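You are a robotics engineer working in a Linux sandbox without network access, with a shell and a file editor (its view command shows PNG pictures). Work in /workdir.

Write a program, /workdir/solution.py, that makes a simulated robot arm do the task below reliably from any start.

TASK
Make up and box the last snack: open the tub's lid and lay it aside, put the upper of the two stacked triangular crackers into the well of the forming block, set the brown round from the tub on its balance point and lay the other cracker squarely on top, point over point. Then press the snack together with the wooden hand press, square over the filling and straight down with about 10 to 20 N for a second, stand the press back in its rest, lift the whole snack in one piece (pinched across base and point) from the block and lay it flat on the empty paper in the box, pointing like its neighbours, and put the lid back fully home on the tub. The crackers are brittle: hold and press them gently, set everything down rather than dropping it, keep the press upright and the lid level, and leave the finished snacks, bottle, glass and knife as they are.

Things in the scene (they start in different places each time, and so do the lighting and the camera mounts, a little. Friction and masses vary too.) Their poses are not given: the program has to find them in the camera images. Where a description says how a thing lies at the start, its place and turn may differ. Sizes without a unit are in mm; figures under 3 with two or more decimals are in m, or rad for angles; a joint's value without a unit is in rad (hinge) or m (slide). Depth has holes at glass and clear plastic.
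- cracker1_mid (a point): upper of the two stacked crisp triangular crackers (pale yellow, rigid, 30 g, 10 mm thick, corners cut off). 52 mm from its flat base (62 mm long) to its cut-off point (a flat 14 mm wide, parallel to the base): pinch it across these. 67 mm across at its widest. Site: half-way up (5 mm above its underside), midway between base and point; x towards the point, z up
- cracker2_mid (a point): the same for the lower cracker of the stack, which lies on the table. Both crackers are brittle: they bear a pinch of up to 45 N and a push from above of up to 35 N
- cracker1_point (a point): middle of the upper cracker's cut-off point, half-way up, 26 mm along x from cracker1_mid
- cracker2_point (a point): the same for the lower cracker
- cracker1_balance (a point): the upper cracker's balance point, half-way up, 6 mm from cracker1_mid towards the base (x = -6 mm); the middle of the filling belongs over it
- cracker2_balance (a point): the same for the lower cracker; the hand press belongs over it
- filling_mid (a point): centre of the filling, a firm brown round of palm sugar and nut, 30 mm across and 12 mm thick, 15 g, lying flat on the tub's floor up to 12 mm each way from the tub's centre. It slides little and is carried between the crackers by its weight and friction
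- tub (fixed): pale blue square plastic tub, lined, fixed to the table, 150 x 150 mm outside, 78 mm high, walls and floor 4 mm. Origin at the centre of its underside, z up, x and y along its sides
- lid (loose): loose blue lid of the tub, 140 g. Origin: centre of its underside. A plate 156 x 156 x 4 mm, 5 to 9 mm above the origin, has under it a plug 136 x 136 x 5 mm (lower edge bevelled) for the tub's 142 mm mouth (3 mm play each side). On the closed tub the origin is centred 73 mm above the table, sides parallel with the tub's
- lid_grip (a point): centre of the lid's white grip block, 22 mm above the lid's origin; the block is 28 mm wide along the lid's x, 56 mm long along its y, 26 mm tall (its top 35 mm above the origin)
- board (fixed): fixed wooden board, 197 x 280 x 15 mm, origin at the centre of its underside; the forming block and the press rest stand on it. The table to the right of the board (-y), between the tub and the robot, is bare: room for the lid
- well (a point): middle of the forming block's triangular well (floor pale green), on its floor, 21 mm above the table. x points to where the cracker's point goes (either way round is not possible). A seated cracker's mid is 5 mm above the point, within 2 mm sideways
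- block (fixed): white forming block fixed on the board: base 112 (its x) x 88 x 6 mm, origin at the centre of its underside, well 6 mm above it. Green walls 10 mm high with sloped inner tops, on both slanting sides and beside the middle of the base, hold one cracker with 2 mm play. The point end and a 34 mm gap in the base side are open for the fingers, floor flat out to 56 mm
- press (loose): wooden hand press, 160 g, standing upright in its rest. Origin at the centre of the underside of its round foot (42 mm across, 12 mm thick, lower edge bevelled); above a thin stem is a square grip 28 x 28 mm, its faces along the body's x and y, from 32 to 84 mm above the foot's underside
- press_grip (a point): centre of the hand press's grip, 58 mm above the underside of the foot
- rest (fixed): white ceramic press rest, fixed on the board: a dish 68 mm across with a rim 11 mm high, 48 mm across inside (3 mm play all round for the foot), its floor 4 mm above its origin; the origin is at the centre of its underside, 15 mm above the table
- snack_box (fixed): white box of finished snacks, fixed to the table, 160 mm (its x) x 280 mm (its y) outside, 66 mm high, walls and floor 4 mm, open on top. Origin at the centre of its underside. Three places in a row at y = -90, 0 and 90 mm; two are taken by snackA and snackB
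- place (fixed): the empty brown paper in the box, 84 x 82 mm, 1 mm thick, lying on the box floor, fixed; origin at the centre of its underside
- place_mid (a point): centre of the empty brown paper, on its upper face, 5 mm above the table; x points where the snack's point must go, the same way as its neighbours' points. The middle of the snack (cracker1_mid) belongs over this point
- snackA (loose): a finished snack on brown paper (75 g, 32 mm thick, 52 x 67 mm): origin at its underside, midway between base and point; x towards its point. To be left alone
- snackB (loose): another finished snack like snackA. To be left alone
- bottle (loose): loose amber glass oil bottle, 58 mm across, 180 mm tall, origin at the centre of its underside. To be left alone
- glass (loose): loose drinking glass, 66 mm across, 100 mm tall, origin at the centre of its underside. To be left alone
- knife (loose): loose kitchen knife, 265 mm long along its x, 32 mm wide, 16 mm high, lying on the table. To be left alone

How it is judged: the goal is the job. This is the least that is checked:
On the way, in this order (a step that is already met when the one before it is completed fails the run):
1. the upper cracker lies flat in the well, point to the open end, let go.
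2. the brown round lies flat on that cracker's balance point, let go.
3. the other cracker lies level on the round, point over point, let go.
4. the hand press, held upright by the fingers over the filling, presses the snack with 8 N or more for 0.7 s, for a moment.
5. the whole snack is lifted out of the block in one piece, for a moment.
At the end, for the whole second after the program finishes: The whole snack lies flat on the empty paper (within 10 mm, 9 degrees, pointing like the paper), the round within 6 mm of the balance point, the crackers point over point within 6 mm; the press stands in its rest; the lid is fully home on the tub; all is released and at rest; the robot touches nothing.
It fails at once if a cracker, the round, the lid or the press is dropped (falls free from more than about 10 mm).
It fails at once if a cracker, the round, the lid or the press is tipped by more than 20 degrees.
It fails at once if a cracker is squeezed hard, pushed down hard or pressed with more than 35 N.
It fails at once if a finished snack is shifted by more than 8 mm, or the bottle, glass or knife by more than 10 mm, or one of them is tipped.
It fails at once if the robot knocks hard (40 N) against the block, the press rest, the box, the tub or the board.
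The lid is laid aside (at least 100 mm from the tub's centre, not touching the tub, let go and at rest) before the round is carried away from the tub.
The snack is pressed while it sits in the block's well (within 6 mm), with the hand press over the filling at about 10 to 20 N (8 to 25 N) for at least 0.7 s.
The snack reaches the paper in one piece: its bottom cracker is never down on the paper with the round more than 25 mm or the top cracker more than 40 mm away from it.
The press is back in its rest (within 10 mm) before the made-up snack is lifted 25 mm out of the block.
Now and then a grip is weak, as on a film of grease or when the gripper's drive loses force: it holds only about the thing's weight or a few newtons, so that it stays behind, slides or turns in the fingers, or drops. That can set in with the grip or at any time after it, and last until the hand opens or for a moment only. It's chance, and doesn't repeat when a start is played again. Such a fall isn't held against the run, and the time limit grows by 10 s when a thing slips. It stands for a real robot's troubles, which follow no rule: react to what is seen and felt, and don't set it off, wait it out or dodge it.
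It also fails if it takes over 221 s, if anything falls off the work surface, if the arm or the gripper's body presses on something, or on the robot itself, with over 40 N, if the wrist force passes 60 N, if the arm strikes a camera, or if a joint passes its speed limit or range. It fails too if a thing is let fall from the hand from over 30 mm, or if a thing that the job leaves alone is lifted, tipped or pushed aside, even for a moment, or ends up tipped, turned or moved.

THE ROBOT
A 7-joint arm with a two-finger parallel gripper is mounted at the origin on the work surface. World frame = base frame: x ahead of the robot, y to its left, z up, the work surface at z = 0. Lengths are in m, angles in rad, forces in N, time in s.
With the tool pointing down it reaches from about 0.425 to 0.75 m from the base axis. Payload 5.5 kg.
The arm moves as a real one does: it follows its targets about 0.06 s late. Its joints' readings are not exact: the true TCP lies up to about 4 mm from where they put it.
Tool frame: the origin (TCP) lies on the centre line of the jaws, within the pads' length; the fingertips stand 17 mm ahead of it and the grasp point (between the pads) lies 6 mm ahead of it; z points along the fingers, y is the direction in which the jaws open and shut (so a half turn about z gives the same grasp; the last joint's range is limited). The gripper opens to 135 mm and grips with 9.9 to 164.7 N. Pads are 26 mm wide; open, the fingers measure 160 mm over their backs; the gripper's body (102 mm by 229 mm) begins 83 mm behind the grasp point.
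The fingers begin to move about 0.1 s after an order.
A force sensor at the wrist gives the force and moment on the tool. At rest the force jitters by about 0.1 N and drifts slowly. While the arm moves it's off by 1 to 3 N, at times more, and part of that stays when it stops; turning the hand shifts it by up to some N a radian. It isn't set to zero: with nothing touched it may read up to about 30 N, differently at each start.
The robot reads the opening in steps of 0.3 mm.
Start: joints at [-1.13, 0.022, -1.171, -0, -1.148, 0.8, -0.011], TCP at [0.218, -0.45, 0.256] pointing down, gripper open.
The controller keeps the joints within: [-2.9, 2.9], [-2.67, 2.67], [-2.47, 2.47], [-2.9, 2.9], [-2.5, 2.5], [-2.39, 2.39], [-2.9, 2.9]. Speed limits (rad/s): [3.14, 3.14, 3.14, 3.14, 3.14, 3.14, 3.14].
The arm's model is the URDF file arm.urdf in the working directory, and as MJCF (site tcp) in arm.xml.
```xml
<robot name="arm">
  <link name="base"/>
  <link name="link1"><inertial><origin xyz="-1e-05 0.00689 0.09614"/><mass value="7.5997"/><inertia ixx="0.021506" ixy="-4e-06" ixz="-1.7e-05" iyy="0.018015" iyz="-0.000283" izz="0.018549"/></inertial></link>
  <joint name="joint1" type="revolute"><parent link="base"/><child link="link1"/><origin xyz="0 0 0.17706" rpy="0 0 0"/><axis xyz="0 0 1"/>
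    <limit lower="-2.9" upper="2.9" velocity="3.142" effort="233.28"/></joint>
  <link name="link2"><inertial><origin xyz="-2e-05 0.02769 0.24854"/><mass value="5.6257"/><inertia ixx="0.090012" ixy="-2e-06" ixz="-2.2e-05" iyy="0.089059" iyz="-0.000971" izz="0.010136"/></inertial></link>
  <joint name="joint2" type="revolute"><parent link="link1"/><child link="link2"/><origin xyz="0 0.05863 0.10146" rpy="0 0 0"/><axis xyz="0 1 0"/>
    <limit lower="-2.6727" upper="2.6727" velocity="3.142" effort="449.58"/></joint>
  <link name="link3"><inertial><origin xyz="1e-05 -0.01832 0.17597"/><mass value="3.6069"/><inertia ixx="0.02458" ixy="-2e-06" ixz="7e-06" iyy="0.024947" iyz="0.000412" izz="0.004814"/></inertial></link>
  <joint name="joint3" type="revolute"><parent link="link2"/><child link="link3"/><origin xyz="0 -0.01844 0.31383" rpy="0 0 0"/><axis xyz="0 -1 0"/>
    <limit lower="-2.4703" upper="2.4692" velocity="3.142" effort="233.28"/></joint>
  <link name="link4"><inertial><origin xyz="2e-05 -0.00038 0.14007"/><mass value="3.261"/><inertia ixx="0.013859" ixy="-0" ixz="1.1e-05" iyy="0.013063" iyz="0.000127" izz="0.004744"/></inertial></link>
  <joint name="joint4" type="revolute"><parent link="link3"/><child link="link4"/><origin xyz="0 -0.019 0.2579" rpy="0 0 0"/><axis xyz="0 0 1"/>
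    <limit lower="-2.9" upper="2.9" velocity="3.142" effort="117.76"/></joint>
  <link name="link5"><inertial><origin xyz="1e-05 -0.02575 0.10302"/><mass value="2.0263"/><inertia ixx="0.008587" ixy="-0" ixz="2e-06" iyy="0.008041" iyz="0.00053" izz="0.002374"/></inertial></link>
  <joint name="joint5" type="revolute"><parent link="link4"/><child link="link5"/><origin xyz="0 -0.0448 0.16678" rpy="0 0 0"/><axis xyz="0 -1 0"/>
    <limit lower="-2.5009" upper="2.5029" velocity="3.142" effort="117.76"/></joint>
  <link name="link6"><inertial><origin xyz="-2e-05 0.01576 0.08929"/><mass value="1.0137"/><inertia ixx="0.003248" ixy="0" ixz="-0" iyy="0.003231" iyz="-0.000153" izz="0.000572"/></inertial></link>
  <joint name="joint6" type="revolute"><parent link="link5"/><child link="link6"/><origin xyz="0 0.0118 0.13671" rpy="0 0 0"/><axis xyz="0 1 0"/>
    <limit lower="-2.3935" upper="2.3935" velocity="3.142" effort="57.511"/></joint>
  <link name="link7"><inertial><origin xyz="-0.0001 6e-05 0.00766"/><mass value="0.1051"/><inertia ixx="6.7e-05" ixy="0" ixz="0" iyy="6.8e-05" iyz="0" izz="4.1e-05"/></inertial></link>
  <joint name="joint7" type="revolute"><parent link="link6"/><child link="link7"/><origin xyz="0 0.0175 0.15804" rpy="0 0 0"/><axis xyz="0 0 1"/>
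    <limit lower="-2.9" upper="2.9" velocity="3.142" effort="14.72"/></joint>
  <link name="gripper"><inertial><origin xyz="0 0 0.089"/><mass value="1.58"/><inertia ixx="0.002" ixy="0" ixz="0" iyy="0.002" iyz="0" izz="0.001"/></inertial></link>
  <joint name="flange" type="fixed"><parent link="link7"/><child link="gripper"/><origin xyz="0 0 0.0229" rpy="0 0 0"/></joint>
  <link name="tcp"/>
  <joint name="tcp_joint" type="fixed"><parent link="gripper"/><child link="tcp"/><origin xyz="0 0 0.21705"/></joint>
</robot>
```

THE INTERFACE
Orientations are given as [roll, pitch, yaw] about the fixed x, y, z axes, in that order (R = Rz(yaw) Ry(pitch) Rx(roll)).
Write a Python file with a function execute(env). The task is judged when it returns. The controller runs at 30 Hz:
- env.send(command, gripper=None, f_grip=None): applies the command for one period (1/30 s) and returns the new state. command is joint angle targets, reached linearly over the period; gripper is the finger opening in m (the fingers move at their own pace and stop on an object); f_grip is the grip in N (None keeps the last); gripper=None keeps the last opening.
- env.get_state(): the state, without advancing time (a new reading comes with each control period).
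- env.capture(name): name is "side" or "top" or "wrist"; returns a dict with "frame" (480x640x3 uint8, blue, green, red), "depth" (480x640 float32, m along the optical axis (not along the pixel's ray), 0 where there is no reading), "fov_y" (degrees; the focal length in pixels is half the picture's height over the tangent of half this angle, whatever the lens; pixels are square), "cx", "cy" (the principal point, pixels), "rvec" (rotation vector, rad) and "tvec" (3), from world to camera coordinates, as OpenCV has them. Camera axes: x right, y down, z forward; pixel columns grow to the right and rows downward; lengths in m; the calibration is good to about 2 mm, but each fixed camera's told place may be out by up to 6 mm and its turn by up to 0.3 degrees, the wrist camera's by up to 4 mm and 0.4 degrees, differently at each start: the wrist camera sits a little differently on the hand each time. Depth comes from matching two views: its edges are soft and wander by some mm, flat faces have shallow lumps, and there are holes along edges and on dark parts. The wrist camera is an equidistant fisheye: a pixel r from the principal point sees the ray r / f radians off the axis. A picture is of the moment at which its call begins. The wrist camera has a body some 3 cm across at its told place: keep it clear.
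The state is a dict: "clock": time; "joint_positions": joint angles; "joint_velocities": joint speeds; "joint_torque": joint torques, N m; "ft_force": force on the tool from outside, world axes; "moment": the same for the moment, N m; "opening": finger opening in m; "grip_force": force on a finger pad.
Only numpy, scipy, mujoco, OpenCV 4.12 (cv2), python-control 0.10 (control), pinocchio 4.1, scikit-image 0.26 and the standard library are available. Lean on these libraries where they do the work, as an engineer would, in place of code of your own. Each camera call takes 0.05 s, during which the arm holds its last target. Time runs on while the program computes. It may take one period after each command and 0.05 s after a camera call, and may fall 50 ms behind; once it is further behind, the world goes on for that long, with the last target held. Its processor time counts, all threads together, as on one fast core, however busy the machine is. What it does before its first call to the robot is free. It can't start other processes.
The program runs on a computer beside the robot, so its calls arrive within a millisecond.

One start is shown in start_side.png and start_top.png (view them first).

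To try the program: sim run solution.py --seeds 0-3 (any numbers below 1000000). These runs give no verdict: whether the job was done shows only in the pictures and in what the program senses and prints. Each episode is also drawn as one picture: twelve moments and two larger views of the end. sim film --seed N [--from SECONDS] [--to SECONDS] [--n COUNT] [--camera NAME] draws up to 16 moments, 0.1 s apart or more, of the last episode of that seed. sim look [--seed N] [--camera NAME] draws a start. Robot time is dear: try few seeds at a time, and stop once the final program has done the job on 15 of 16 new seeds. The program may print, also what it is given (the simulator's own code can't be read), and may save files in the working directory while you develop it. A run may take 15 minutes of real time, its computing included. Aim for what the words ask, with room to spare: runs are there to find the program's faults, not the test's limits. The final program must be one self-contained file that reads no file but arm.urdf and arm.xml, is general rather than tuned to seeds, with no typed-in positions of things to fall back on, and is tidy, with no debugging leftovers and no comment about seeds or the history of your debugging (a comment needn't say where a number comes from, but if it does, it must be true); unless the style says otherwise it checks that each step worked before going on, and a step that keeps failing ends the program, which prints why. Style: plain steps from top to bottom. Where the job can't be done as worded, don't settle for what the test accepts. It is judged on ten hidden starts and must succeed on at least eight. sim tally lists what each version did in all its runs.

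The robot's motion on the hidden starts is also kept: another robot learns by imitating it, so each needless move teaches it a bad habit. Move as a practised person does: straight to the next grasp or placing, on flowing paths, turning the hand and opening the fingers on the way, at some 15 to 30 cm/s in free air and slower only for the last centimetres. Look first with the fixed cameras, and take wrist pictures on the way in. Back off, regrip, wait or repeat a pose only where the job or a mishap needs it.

View /workdir/start_side.png

View /workdir/start_top.png

```bash
cd /workdir; ls -la; cat arm.xml; sim --help; nproc; python --version
```

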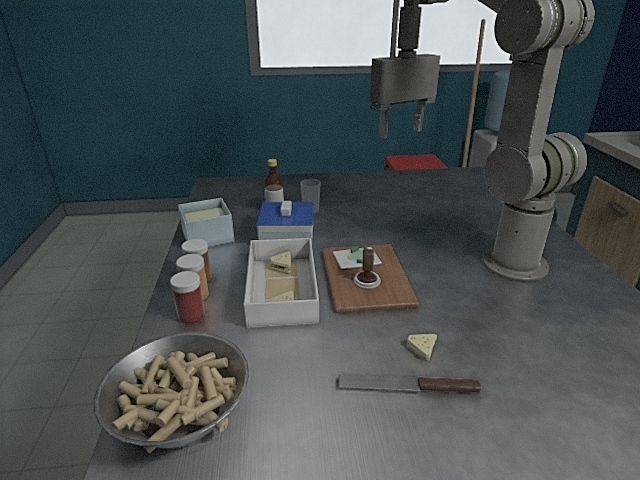

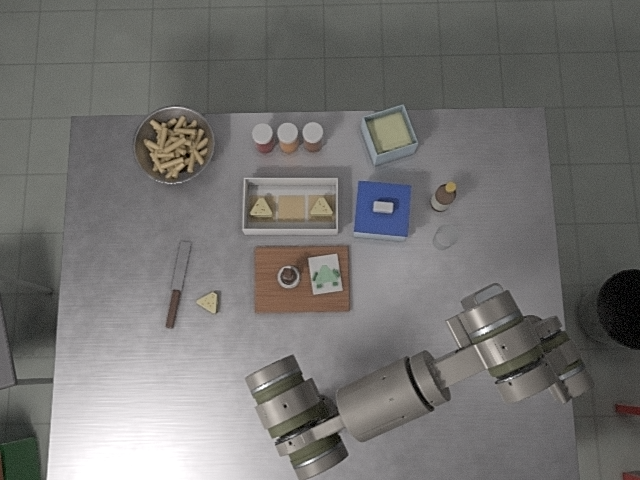

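```text
total 928
drwxr-xr-x  3 agent agent   4096 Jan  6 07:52 .
drwxr-xr-x 23 root  root    4096 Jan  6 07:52 ..
-rw-r--r--  1 agent agent   3487 Jan  1  1970 arm.urdf
-rw-r--r--  1 agent agent   2418 Jan  1  1970 arm.xml
drwxr-xr-x  2 agent agent   4096 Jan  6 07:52 pics
-rw-r--r--  1 agent agent 486509 Jan  1  1970 start_side.png
-rw-r--r--  1 agent agent 439478 Jan  1  1970 start_top.png
<mujoco model="arm">
  <compiler angle="radian" eulerseq="XYZ"/>
  <worldbody>
    <body name="link1" pos="0 0 0.17706" euler="0 0 0">
      <joint name="joint1" axis="0 0 1" range="-2.9 2.9" armature="1.71"/>
      <inertial pos="-1e-05 0.00689 0.09614" mass="7.5997" fullinertia="0.021506 0.018015 0.018549 -4e-06 -1.7e-05 -0.000283"/>
      <body name="link2" pos="0 0.05863 0.10146" euler="0 0 0">
        <joint name="joint2" axis="0 1 0" range="-2.6727 2.6727" armature="3.37"/>
        <inertial pos="-2e-05 0.02769 0.24854" mass="5.6257" fullinertia="0.090012 0.089059 0.010136 -2e-06 -2.2e-05 -0.000971"/>
        <body name="link3" pos="0 -0.01844 0.31383" euler="0 0 0">
          <joint name="joint3" axis="0 -1 0" range="-2.4703 2.4692" armature="1.45"/>
          <inertial pos="1e-05 -0.01832 0.17597" mass="3.6069" fullinertia="0.02458 0.024947 0.004814 -2e-06 7e-06 0.000412"/>
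          <body name="link4" pos="0 -0.019 0.2579" euler="0 0 0">
            <joint name="joint4" axis="0 0 1" range="-2.9 2.9" armature="2.5"/>
            <inertial pos="2e-05 -0.00038 0.14007" mass="3.261" fullinertia="0.013859 0.013063 0.004744 -0 1.1e-05 0.000127"/>
            <body name="link5" pos="0 -0.0448 0.16678" euler="0 0 0">
              <joint name="joint5" axis="0 -1 0" range="-2.5009 2.5029" armature="1.46"/>
              <inertial pos="1e-05 -0.02575 0.10302" mass="2.0263" fullinertia="0.008587 0.008041 0.002374 -0 2e-06 0.00053"/>
              <body name="link6" pos="0 0.0118 0.13671" euler="0 0 0">
                <joint name="joint6" axis="0 1 0" range="-2.3935 2.3935" armature="0.541"/>
                <inertial pos="-2e-05 0.01576 0.08929" mass="1.0137" fullinertia="0.003248 0.003231 0.000572 0 -0 -0.000153"/>
                <body name="link7" pos="0 0.0175 0.15804" euler="0 0 0">
                  <joint name="joint7" axis="0 0 1" range="-2.9 2.9" armature="0.133"/>
                  <inertial pos="-0.0001 6e-05 0.00766" mass="0.1051" fullinertia="6.7e-05 6.8e-05 4.1e-05 0 0 0"/>
                  <body name="gripper" pos="0 0 0.0229" euler="0 0 0">
                    <inertial pos="0 0 0.089" mass="1.58" diaginertia="0.002 0.002 0.001"/>
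                    <site name="tcp" pos="0 0 0.21705"/>
                  </body>
                </body>
              </body>
            </body>
          </body>
        </body>
      </body>
    </body>
  </worldbody>
</mujoco>usage: sim [-h] {run,look,film,tally} ...

positional arguments:
  {run,look,film,tally}

options:
  -h, --help            show this help message and exit
4
Python 3.13.15
```

```bash
cd /workdir; for c in run look film tally; do sim $c --help; done; ls pics; sim tally
```

```text
usage: sim run [-h] [--seeds SEEDS] [--film] program

positional arguments:
  program

options:
  -h, --help     show this help message and exit
  --seeds SEEDS
  --film
usage: sim look [-h] [--seed SEED] [--camera CAMERA]

options:
  -h, --help       show this help message and exit
  --seed SEED
  --camera CAMERA
usage: sim film [-h] [--seed SEED] [--from START] [--to STOP] [--n N]
                [--camera CAMERA]

options:
  -h, --help       show this help message and exit
  --seed SEED
  --from START
  --to STOP
  --n N
  --camera CAMERA
usage: sim tally [-h] [program]

positional arguments:
  program

options:
  -h, --help  show this help message and exit
no runs yet
```

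```bash
cd /workdir; mkdir -p dev data; cat > dev/grab.py <<'E'
import pickle, numpy as np, os, glob
def execute(env):
    s=env.get_state()
    d={'state':s}
    for n in ('top','side','wrist'):
        d[n]=env.capture(n)
    d['top2']=env.capture('top')
    k=len(glob.glob('/workdir/data/start_*.pkl'))
    pickle.dump(d,open('/workdir/data/start_%d_%d.pkl'%(k,os.getpid()),'wb'))
    print(s)
    for n in ('top','side','wrist'): print(n,{k:v for k,v in d[n].items() if k not in('frame','depth')})
E
time sim run dev/grab.py --seeds 0-5; ls data pics
```

```text
seed 0: ran (1.5 s)
  peaks (forces smoothed over 0.04 s; joint_speed as a share of its limit): {'wrist_N': 0.06, 'joint_speed': 0.0}
  printed:
    {'clock': 0.0, 'joint_positions': array([-1.13040335e+00,  2.29763752e-02, -1.17156703e+00,  7.41703644e-05,
           -1.14814682e+00,  8.00189680e-01, -1.13933349e-02]), 'joint_velocities': array([-6.58224813e-04, -3.13925537e-04, -4.04697739e-04,  1.08313573e-07,
            3.46955665e-05,  6.39208929e-04,  1.81842310e-04]), 'joint_torque': array([-2.51913947e-02, -5.26206225e+01,  3.96414074e+01, -2.16668750e+00,
            4.03481282e+00,  1.62810952e-02,  2.40957019e-02]), 'ft_force': array([ 2.65214069,  4.8788937 , -8.15820707]), 'moment': array([ 0.17529266, -0.16984547, -0.04667051]), 'grip_force': 0.0, 'opening': 0.135051}
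    top {'fov_y': 42.36771425880466, 'cx': 313.2587856167659, 'cy': 242.58536331400288, 'rvec': array([ 2.09410768, -2.13598399,  0.21381209]), 'tvec': array([-0.02292722,  0.52800774,  1.74101005])}
    side {'fov_y': 56.270455633909926, 'cx': 324.20639478117766, 'cy': 243.77108777609428, 'rvec': array([ 0.09493974,  2.66535041, -1.55049746]), 'tvec': array([0.52315798, 0.0732192 , 1.19892771])}
    wrist {'fov_y': 62.82587548926495, 'cx': 322.0654248817151, 'cy': 240.99667983843173, 'rvec': array([-2.78353066, -0.64062563, -0.09268074]), 'tvec': array([-0.00399831, -0.51451214,  0.2977514 ])}
seed 1: ran (1.5 s)
  peaks (forces smoothed over 0.04 s; joint_speed as a share of its limit): {'wrist_N': 0.06, 'joint_speed': 0.0}
  printed:
    {'clock': 0.0, 'joint_positions': array([-1.13039900e+00,  2.29803621e-02, -1.17157310e+00,  6.98400031e-05,
           -1.14814559e+00,  8.00201187e-01, -1.14019338e-02]), 'joint_velocities': array([-5.51339007e-04, -4.24738603e-05,  9.89835192e-04,  6.32439499e-04,
            1.26447063e-04,  8.43881509e-05,  3.91251086e-04]), 'joint_torque': array([-2.16686209e-02, -5.25944097e+01,  3.96540088e+01, -2.13548412e+00,
            4.05816284e+00,  2.63486401e-02,  2.36852802e-02]), 'ft_force': array([ 0.66617626, -4.80699401, -2.10790772]), 'moment': array([-0.05489906, -0.01786783,  0.00444608]), 'grip_force': 0.0, 'opening': 0.135051}
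    top {'fov_y': 42.36771425880466, 'cx': 313.2587856167659, 'cy': 242.58536331400288, 'rvec': array([ 2.07304473, -2.14624004,  0.21248886]), 'tvec': array([0.00262935, 0.52345033, 1.76268682])}
    side {'fov_y': 56.270455633909926, 'cx': 324.20639478117766, 'cy': 243.77108777609428, 'rvec': array([ 0.15914288,  2.68564012, -1.55004227]), 'tvec': array([0.51982339, 0.04471263, 1.22076821])}
    wrist {'fov_y': 62.82587548926495, 'cx': 322.0654248817151, 'cy': 240.99667983843173, 'rvec': array([-2.78353066, -0.64062563, -0.09268074]), 'tvec': array([-0.00400149, -0.51451203,  0.29774966])}
seed 2: ran (1.5 s)
  peaks (forces smoothed over 0.04 s; joint_speed as a share of its limit): {'wrist_N': 0.06, 'joint_speed': 0.0}
  printed:
    {'clock': 0.0, 'joint_positions': array([-1.13039314e+00,  2.29805110e-02, -1.17157030e+00,  7.37646764e-05,
           -1.14815033e+00,  8.00204677e-01, -1.13990345e-02]), 'joint_velocities': array([ 5.28353857e-04,  2.49160261e-04,  6.38685548e-04, -5.32766082e-04,
            3.62155258e-05, -2.88568513e-04,  1.65307620e-04]), 'joint_torque': array([-2.56642833e-02, -5.26184701e+01,  3.96148317e+01, -2.16697342e+00,
            4.04199409e+00,  1.80601194e-02, -4.25756660e-03]), 'ft_force': array([-0.20024736, -1.70366674, -7.04261597]), 'moment': array([-0.02184698,  0.10478966, -0.02625237]), 'grip_force': 0.0, 'opening': 0.135051}
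    top {'fov_y': 42.36771425880466, 'cx': 313.2587856167659, 'cy': 242.58536331400288, 'rvec': array([ 2.04589534, -2.18609485,  0.22823394]), 'tvec': array([0.00372213, 0.53392019, 1.76597404])}
    side {'fov_y': 56.270455633909926, 'cx': 324.20639478117766, 'cy': 243.77108777609428, 'rvec': array([ 0.09184424,  2.69627755, -1.53502216]), 'tvec': array([0.53875834, 0.06869422, 1.22467472])}
    wrist {'fov_y': 62.82587548926495, 'cx': 322.0654248817151, 'cy': 240.99667983843173, 'rvec': array([-2.78353066, -0.64062563, -0.09268074]), 'tvec': array([-0.00399911, -0.51450676,  0.29774597])}
seed 3: ran (1.5 s)
  peaks (forces smoothed over 0.04 s; joint_speed as a share of its limit): {'wrist_N': 0.06, 'joint_speed': 0.0}
  printed:
    {'clock': 0.0, 'joint_positions': array([-1.13039736e+00,  2.29797282e-02, -1.17157465e+00,  7.32702825e-05,
           -1.14813974e+00,  8.00198895e-01, -1.13976627e-02]), 'joint_velocities': array([ 1.46816009e-04,  3.93418929e-04,  5.64044100e-05, -3.62581463e-04,
           -3.17907912e-04, -9.15172807e-04,  6.99881088e-05]), 'joint_torque': array([ 9.48523357e-04, -5.26072763e+01,  3.96285171e+01, -2.19091232e+00,
            4.04131261e+00,  3.32746761e-02,  2.91560000e-02]), 'ft_force': array([2.35023336, 0.09819192, 0.42973074]), 'moment': array([ 0.00214217, -0.03266459, -0.02480025]), 'grip_force': 0.0, 'opening': 0.135051}
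    top {'fov_y': 42.36771425880466, 'cx': 313.2587856167659, 'cy': 242.58536331400288, 'rvec': array([ 2.14748973, -2.09881241,  0.19259459]), 'tvec': array([-0.02117664,  0.50845557,  1.77563549])}
    side {'fov_y': 56.270455633909926, 'cx': 324.20639478117766, 'cy': 243.77108777609428, 'rvec': array([ 0.10269712,  2.65127799, -1.59020884]), 'tvec': array([0.50770866, 0.08983672, 1.21373067])}
    wrist {'fov_y': 62.82587548926495, 'cx': 322.0654248817151, 'cy': 240.99667983843173, 'rvec': array([-2.78353066, -0.64062563, -0.09268074]), 'tvec': array([-0.00399814, -0.51451147,  0.29775088])}
seed 4: ran (1.5 s)
  peaks (forces smoothed over 0.04 s; joint_speed as a share of its limit): {'wrist_N': 0.06, 'joint_speed': 0.0}
  printed:
    {'clock': 0.0, 'joint_positions': array([-1.13039798e+00,  2.29805453e-02, -1.17157153e+00,  7.67586051e-05,
           -1.14814469e+00,  8.00198598e-01, -1.14071034e-02]), 'joint_velocities': array([-1.38623644e-04, -3.35794916e-04, -1.34915420e-04,  1.72494157e-04,
           -3.75721608e-05, -6.16851096e-04,  6.80929518e-05]), 'joint_torque': array([-1.62573711e-02, -5.26396842e+01,  3.96189381e+01, -2.16216630e+00,
            4.02938809e+00,  5.25687139e-02, -1.06076098e-02]), 'ft_force': array([-5.97127569, -0.59734557, -1.74993607]), 'moment': array([ 0.00127132,  0.19233951, -0.02650628]), 'grip_force': 0.0, 'opening': 0.135051}
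    top {'fov_y': 42.36771425880466, 'cx': 313.2587856167659, 'cy': 242.58536331400288, 'rvec': array([ 2.17774072, -2.0416656 ,  0.21642748]), 'tvec': array([-0.04907572,  0.52379664,  1.76571184])}
    side {'fov_y': 56.270455633909926, 'cx': 324.20639478117766, 'cy': 243.77108777609428, 'rvec': array([ 0.16490254,  2.6639527 , -1.52295876]), 'tvec': array([0.50088089, 0.06790237, 1.22219328])}
    wrist {'fov_y': 62.82587548926495, 'cx': 322.0654248817151, 'cy': 240.99667983843173, 'rvec': array([-2.78353066, -0.64062563, -0.09268074]), 'tvec': array([-0.00400385, -0.51451326,  0.29774957])}
seed 5: ran (1.5 s)
  peaks (forces smoothed over 0.04 s; joint_speed as a share of its limit): {'wrist_N': 0.06, 'joint_speed': 0.0}
  printed:
    {'clock': 0.0, 'joint_positions': array([-1.13039704e+00,  2.29759323e-02, -1.17157266e+00,  6.66359786e-05,
           -1.14814386e+00,  8.00193132e-01, -1.14084210e-02]), 'joint_velocities': array([-2.85803114e-04, -6.59130874e-04,  4.22921033e-04, -1.12860923e-05,
            4.27885921e-06, -1.39231120e-03, -3.55693402e-04]), 'joint_torque': array([-5.32408529e-03, -5.26460508e+01,  3.96429626e+01, -2.20297791e+00,
            4.02465793e+00,  1.15502174e-02,  3.47927420e-02]), 'ft_force': array([ 1.02554756, -5.70547956, -1.14846458]), 'moment': array([-0.31249964, -0.08366546,  0.15260522]), 'grip_force': 0.0, 'opening': 0.135051}
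    top {'fov_y': 42.36771425880466, 'cx': 313.2587856167659, 'cy': 242.58536331400288, 'rvec': array([ 2.10548628, -2.13740071,  0.22398263]), 'tvec': array([-0.0226583 ,  0.51855075,  1.75549219])}
    side {'fov_y': 56.270455633909926, 'cx': 324.20639478117766, 'cy': 243.77108777609428, 'rvec': array([ 0.14805107,  2.6820012 , -1.57362792]), 'tvec': array([0.5169998 , 0.07015678, 1.21263431])}
    wrist {'fov_y': 62.82587548926495, 'cx': 322.0654248817151, 'cy': 240.99667983843173, 'rvec': array([-2.78353066, -0.64062563, -0.09268074]), 'tvec': array([-0.0039968 , -0.51450693,  0.29774732])}
6 run
data:
start_0_958.pkl
start_1_952.pkl
start_2_948.pkl
start_3_951.pkl
start_4_1703.pkl
start_5_1706.pkl

pics:

real	0m25.179s
user	0m0.054s
sys	0m0.023s
```

```bash
cd /workdir; cat > dev/v1.py <<'E'
import pickle,glob,cv2,numpy as np,mujoco
from scipy.spatial.transform import Rotation as Ro
fs=sorted(glob.glob('data/start_*.pkl'))
D=[pickle.load(open(f,'rb')) for f in fs]
def cloud(c):
    f=240/np.tan(np.radians(c['fov_y'])/2)
    u,v=np.meshgrid(np.arange(640),np.arange(480))
    P=np.dstack([(u-c['cx'])/f,(v-c['cy'])/f,np.ones((480,640))])*c['depth'][...,None]
    R=cv2.Rodrigues(c['rvec'])[0]
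    return (P-c['tvec'])@R
ims=[cv2.resize(d['top']['frame'][130:370,140:480],None,fx=2,fy=2,interpolation=cv2.INTER_CUBIC) for d in D]
cv2.imwrite('pics/a.png',np.vstack([np.hstack(ims[:2]),np.hstack(ims[2:4]),np.hstack(ims[4:])]))
d=D[0]
o=[]
for n,sl in(('top',np.s_[130:370,140:480]),('side',np.s_[170:410,170:510])):
    z=cloud(d[n])[...,2]
    im=cv2.applyColorMap(np.clip((z+.02)/.14*255,0,255).astype('u1'),cv2.COLORMAP_TURBO);im[d[n]['depth']==0]=0
    o.append(np.hstack([cv2.resize(x[sl],None,fx=2.5,fy=2.5,interpolation=cv2.INTER_NEAREST) for x in(d[n]['frame'],im)]))
cv2.imwrite('pics/b.png',np.vstack(o))
w=d['wrist'];im=cv2.applyColorMap(np.clip(w['depth']/.5*255,0,255).astype('u1'),cv2.COLORMAP_TURBO);im[w['depth']==0]=0
cv2.imwrite('pics/c.png',np.hstack([w['frame'],im]))
m=mujoco.MjModel.from_xml_path('arm.xml');dd=mujoco.MjData(m);dd.qpos[:]=d['state']['joint_positions'];mujoco.mj_forward(m,dd)
Rt=dd.site_xmat[0].reshape(3,3);pt=dd.site_xpos[0]
R=cv2.Rodrigues(w['rvec'])[0];C=-R.T@w['tvec']
np.set_printoptions(precision=4,suppress=True)
print(pt,Rt,Rt.T@(C-pt),Rt.T@R.T,sep='\n')
for n in('top','side'):
    R=cv2.Rodrigues(d[n]['rvec'])[0];print(-R.T@d[n]['tvec'])
E
python dev/v1.py
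```

View /workdir/pics/a.png

View /workdir/pics/b.png

View /workdir/pics/c.png

```text
[ 0.2182 -0.4495  0.255 ]
[[-0.4366  0.8997 -0.0005]
 [ 0.8997  0.4366  0.0012]
 [ 0.0013  0.0001 -1.    ]]
[ 0.0925  0.0046 -0.1778]
[[ 0.0005 -0.9576 -0.2882]
 [ 1.      0.0007 -0.0008]
 [ 0.0009 -0.2882  0.9576]]
[ 0.1749 -0.0195  1.8387]
[0.5947 0.9834 0.6468]
```

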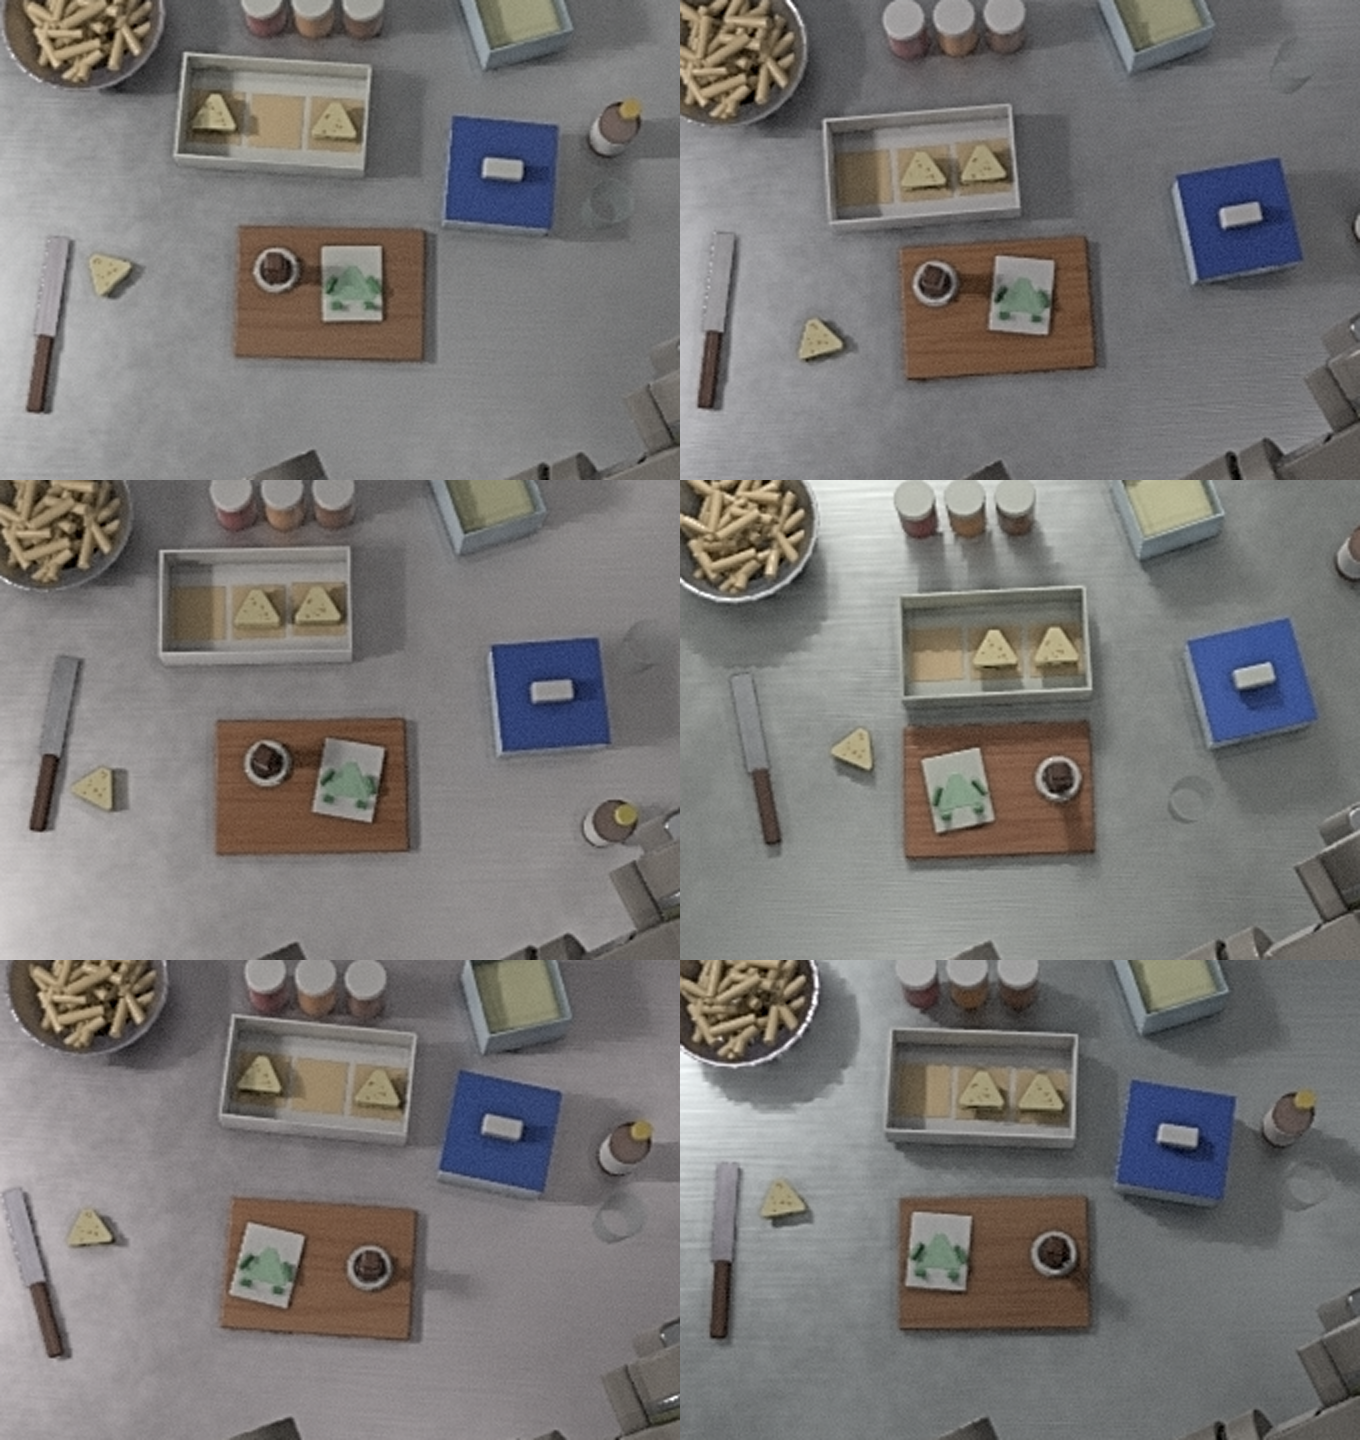

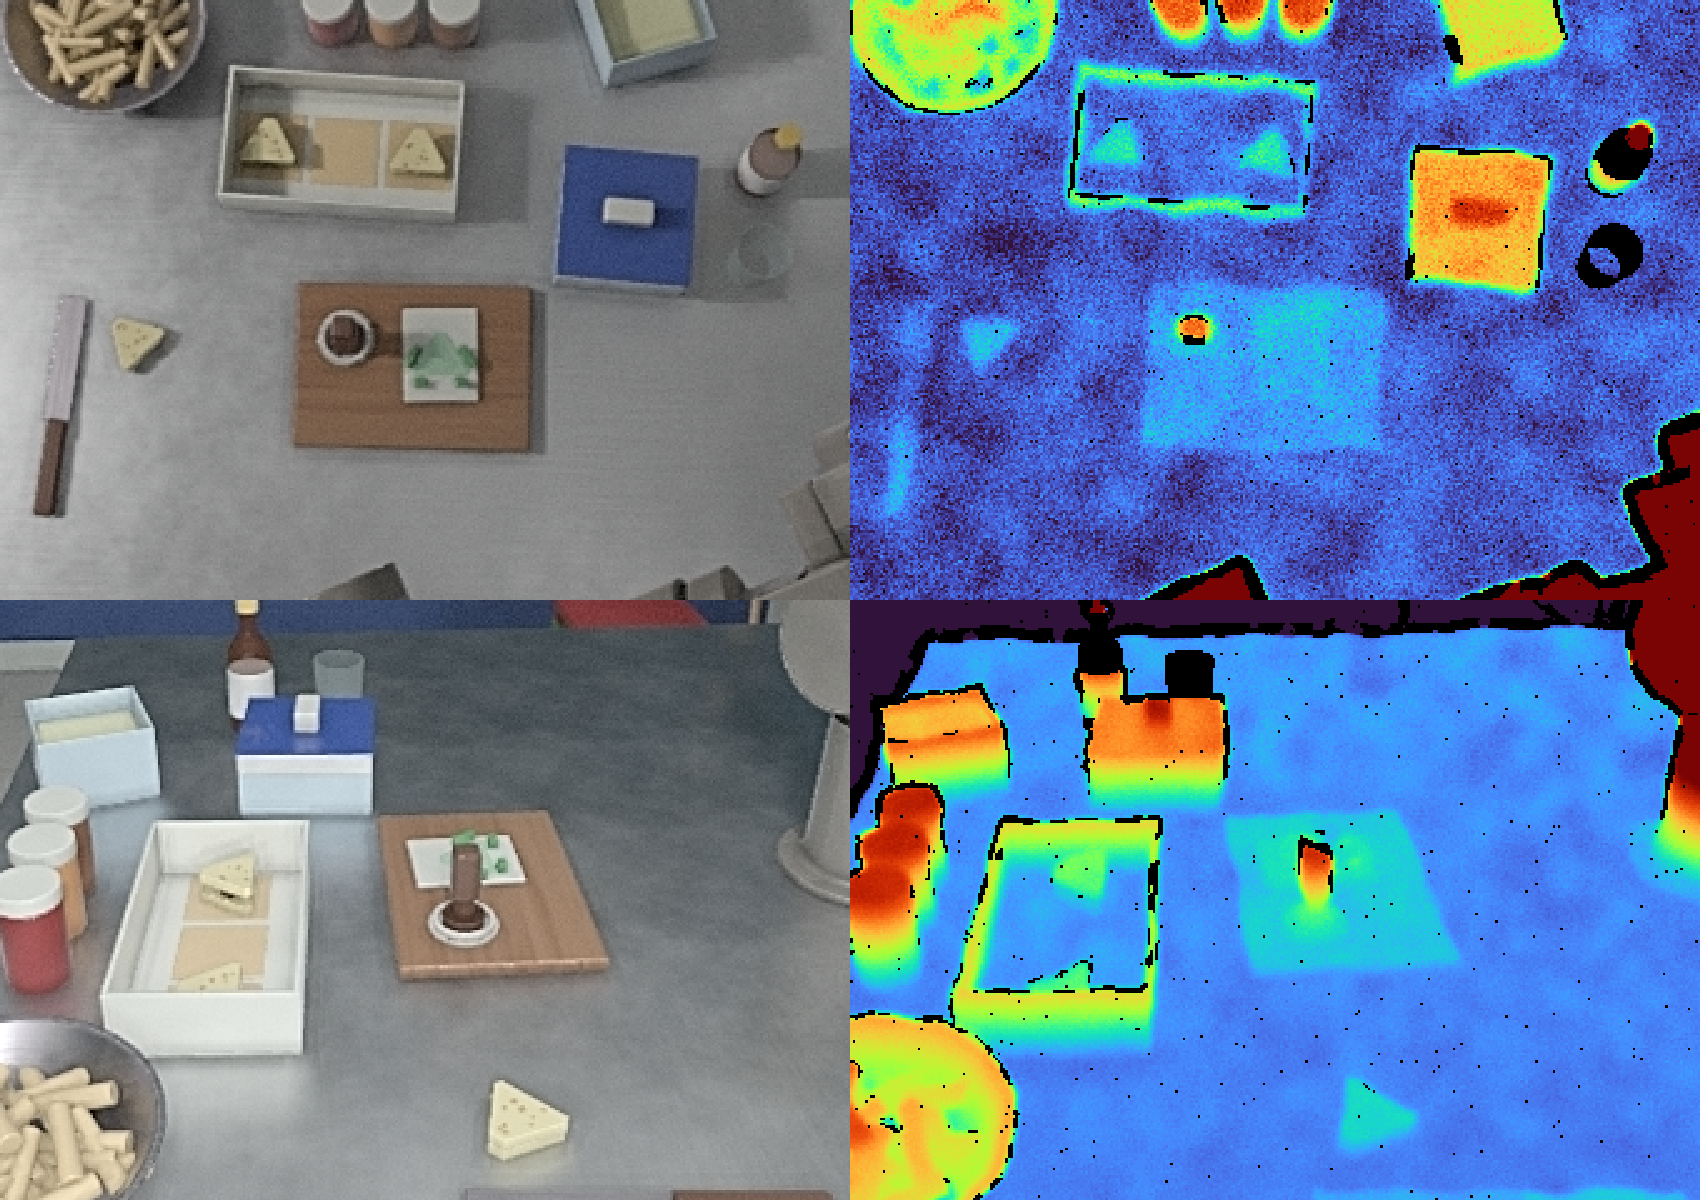

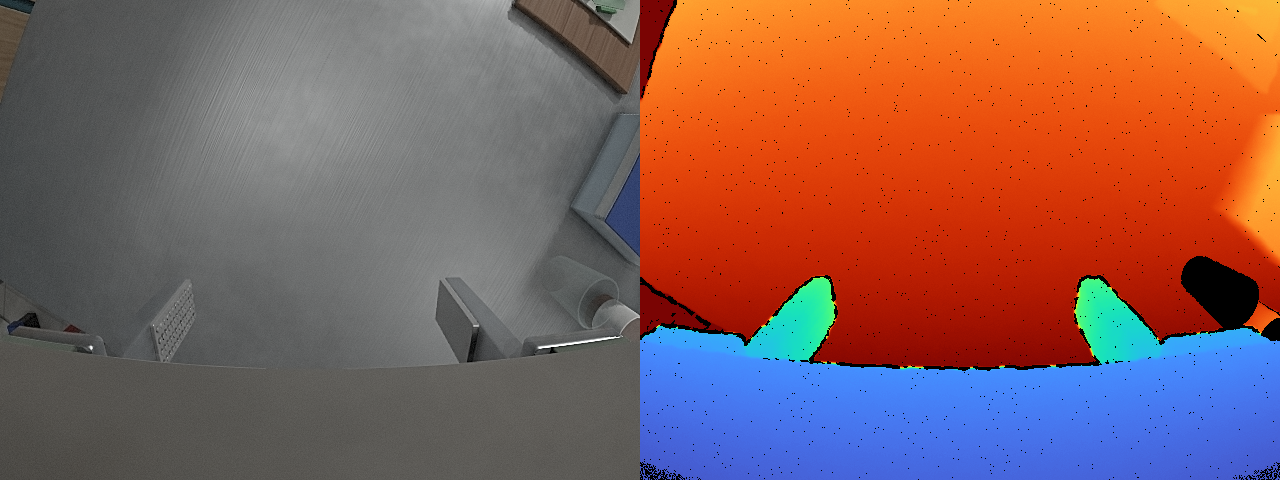

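```bash
cd /workdir; sed -i '/print/d' dev/grab.py; sim run dev/grab.py --seeds 6-15 | grep -c ran; cat > dev/v2.py <<'E'
import pickle,glob,cv2,numpy as np
fs=sorted(glob.glob('data/start_*.pkl'),key=lambda f:int(f.split('_')[1]))
D=[pickle.load(open(f,'rb')) for f in fs];print(len(D))
def ortho(c,z,key='frame'):
    f=240/np.tan(np.radians(c['fov_y'])/2)
    X,Y=np.meshgrid(np.arange(.95,.1,-.0025),np.arange(.6,-.6,-.0025),indexing='ij')
    P=np.dstack([X,Y,X*0+z])@cv2.Rodrigues(c['rvec'])[0].T+c['tvec']
    return cv2.remap(c[key],(P[...,0]/P[...,2]*f+c['cx']).astype('f4'),(P[...,1]/P[...,2]*f+c['cy']).astype('f4'),cv2.INTER_LINEAR)
ims=[]
for d in D:
    im=ortho(d['top'],0.0);h=ortho(d['top'],0,'depth');im[h==0]=(0,0,255)
    for x in np.arange(.2,.9,.1):
        for y in np.arange(-.5,.55,.1): cv2.circle(im,(int((.6-y)/.0025),int((.95-x)/.0025)),1,(0,255,0) if abs(y)>.01 and abs(x-.5)>.01 else (255,0,255),-1)
    ims.append(im)
cv2.imwrite('pics/a.png',np.vstack([np.hstack(ims[i:i+4]) for i in range(0,16,4)]))
o=[np.hstack([cv2.resize(d['wrist']['frame'][260:380,s],None,fx=4,fy=4,interpolation=cv2.INTER_CUBIC) for s in(np.s_[110:230],np.s_[410:530])]) for d in D[:6]]
cv2.imwrite('pics/b.png',np.vstack([np.hstack(o[i:i+2]) for i in range(0,6,2)]))
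E
python dev/v2.py
```

View /workdir/pics/a.png

View /workdir/pics/b.png

```text
10
16
```

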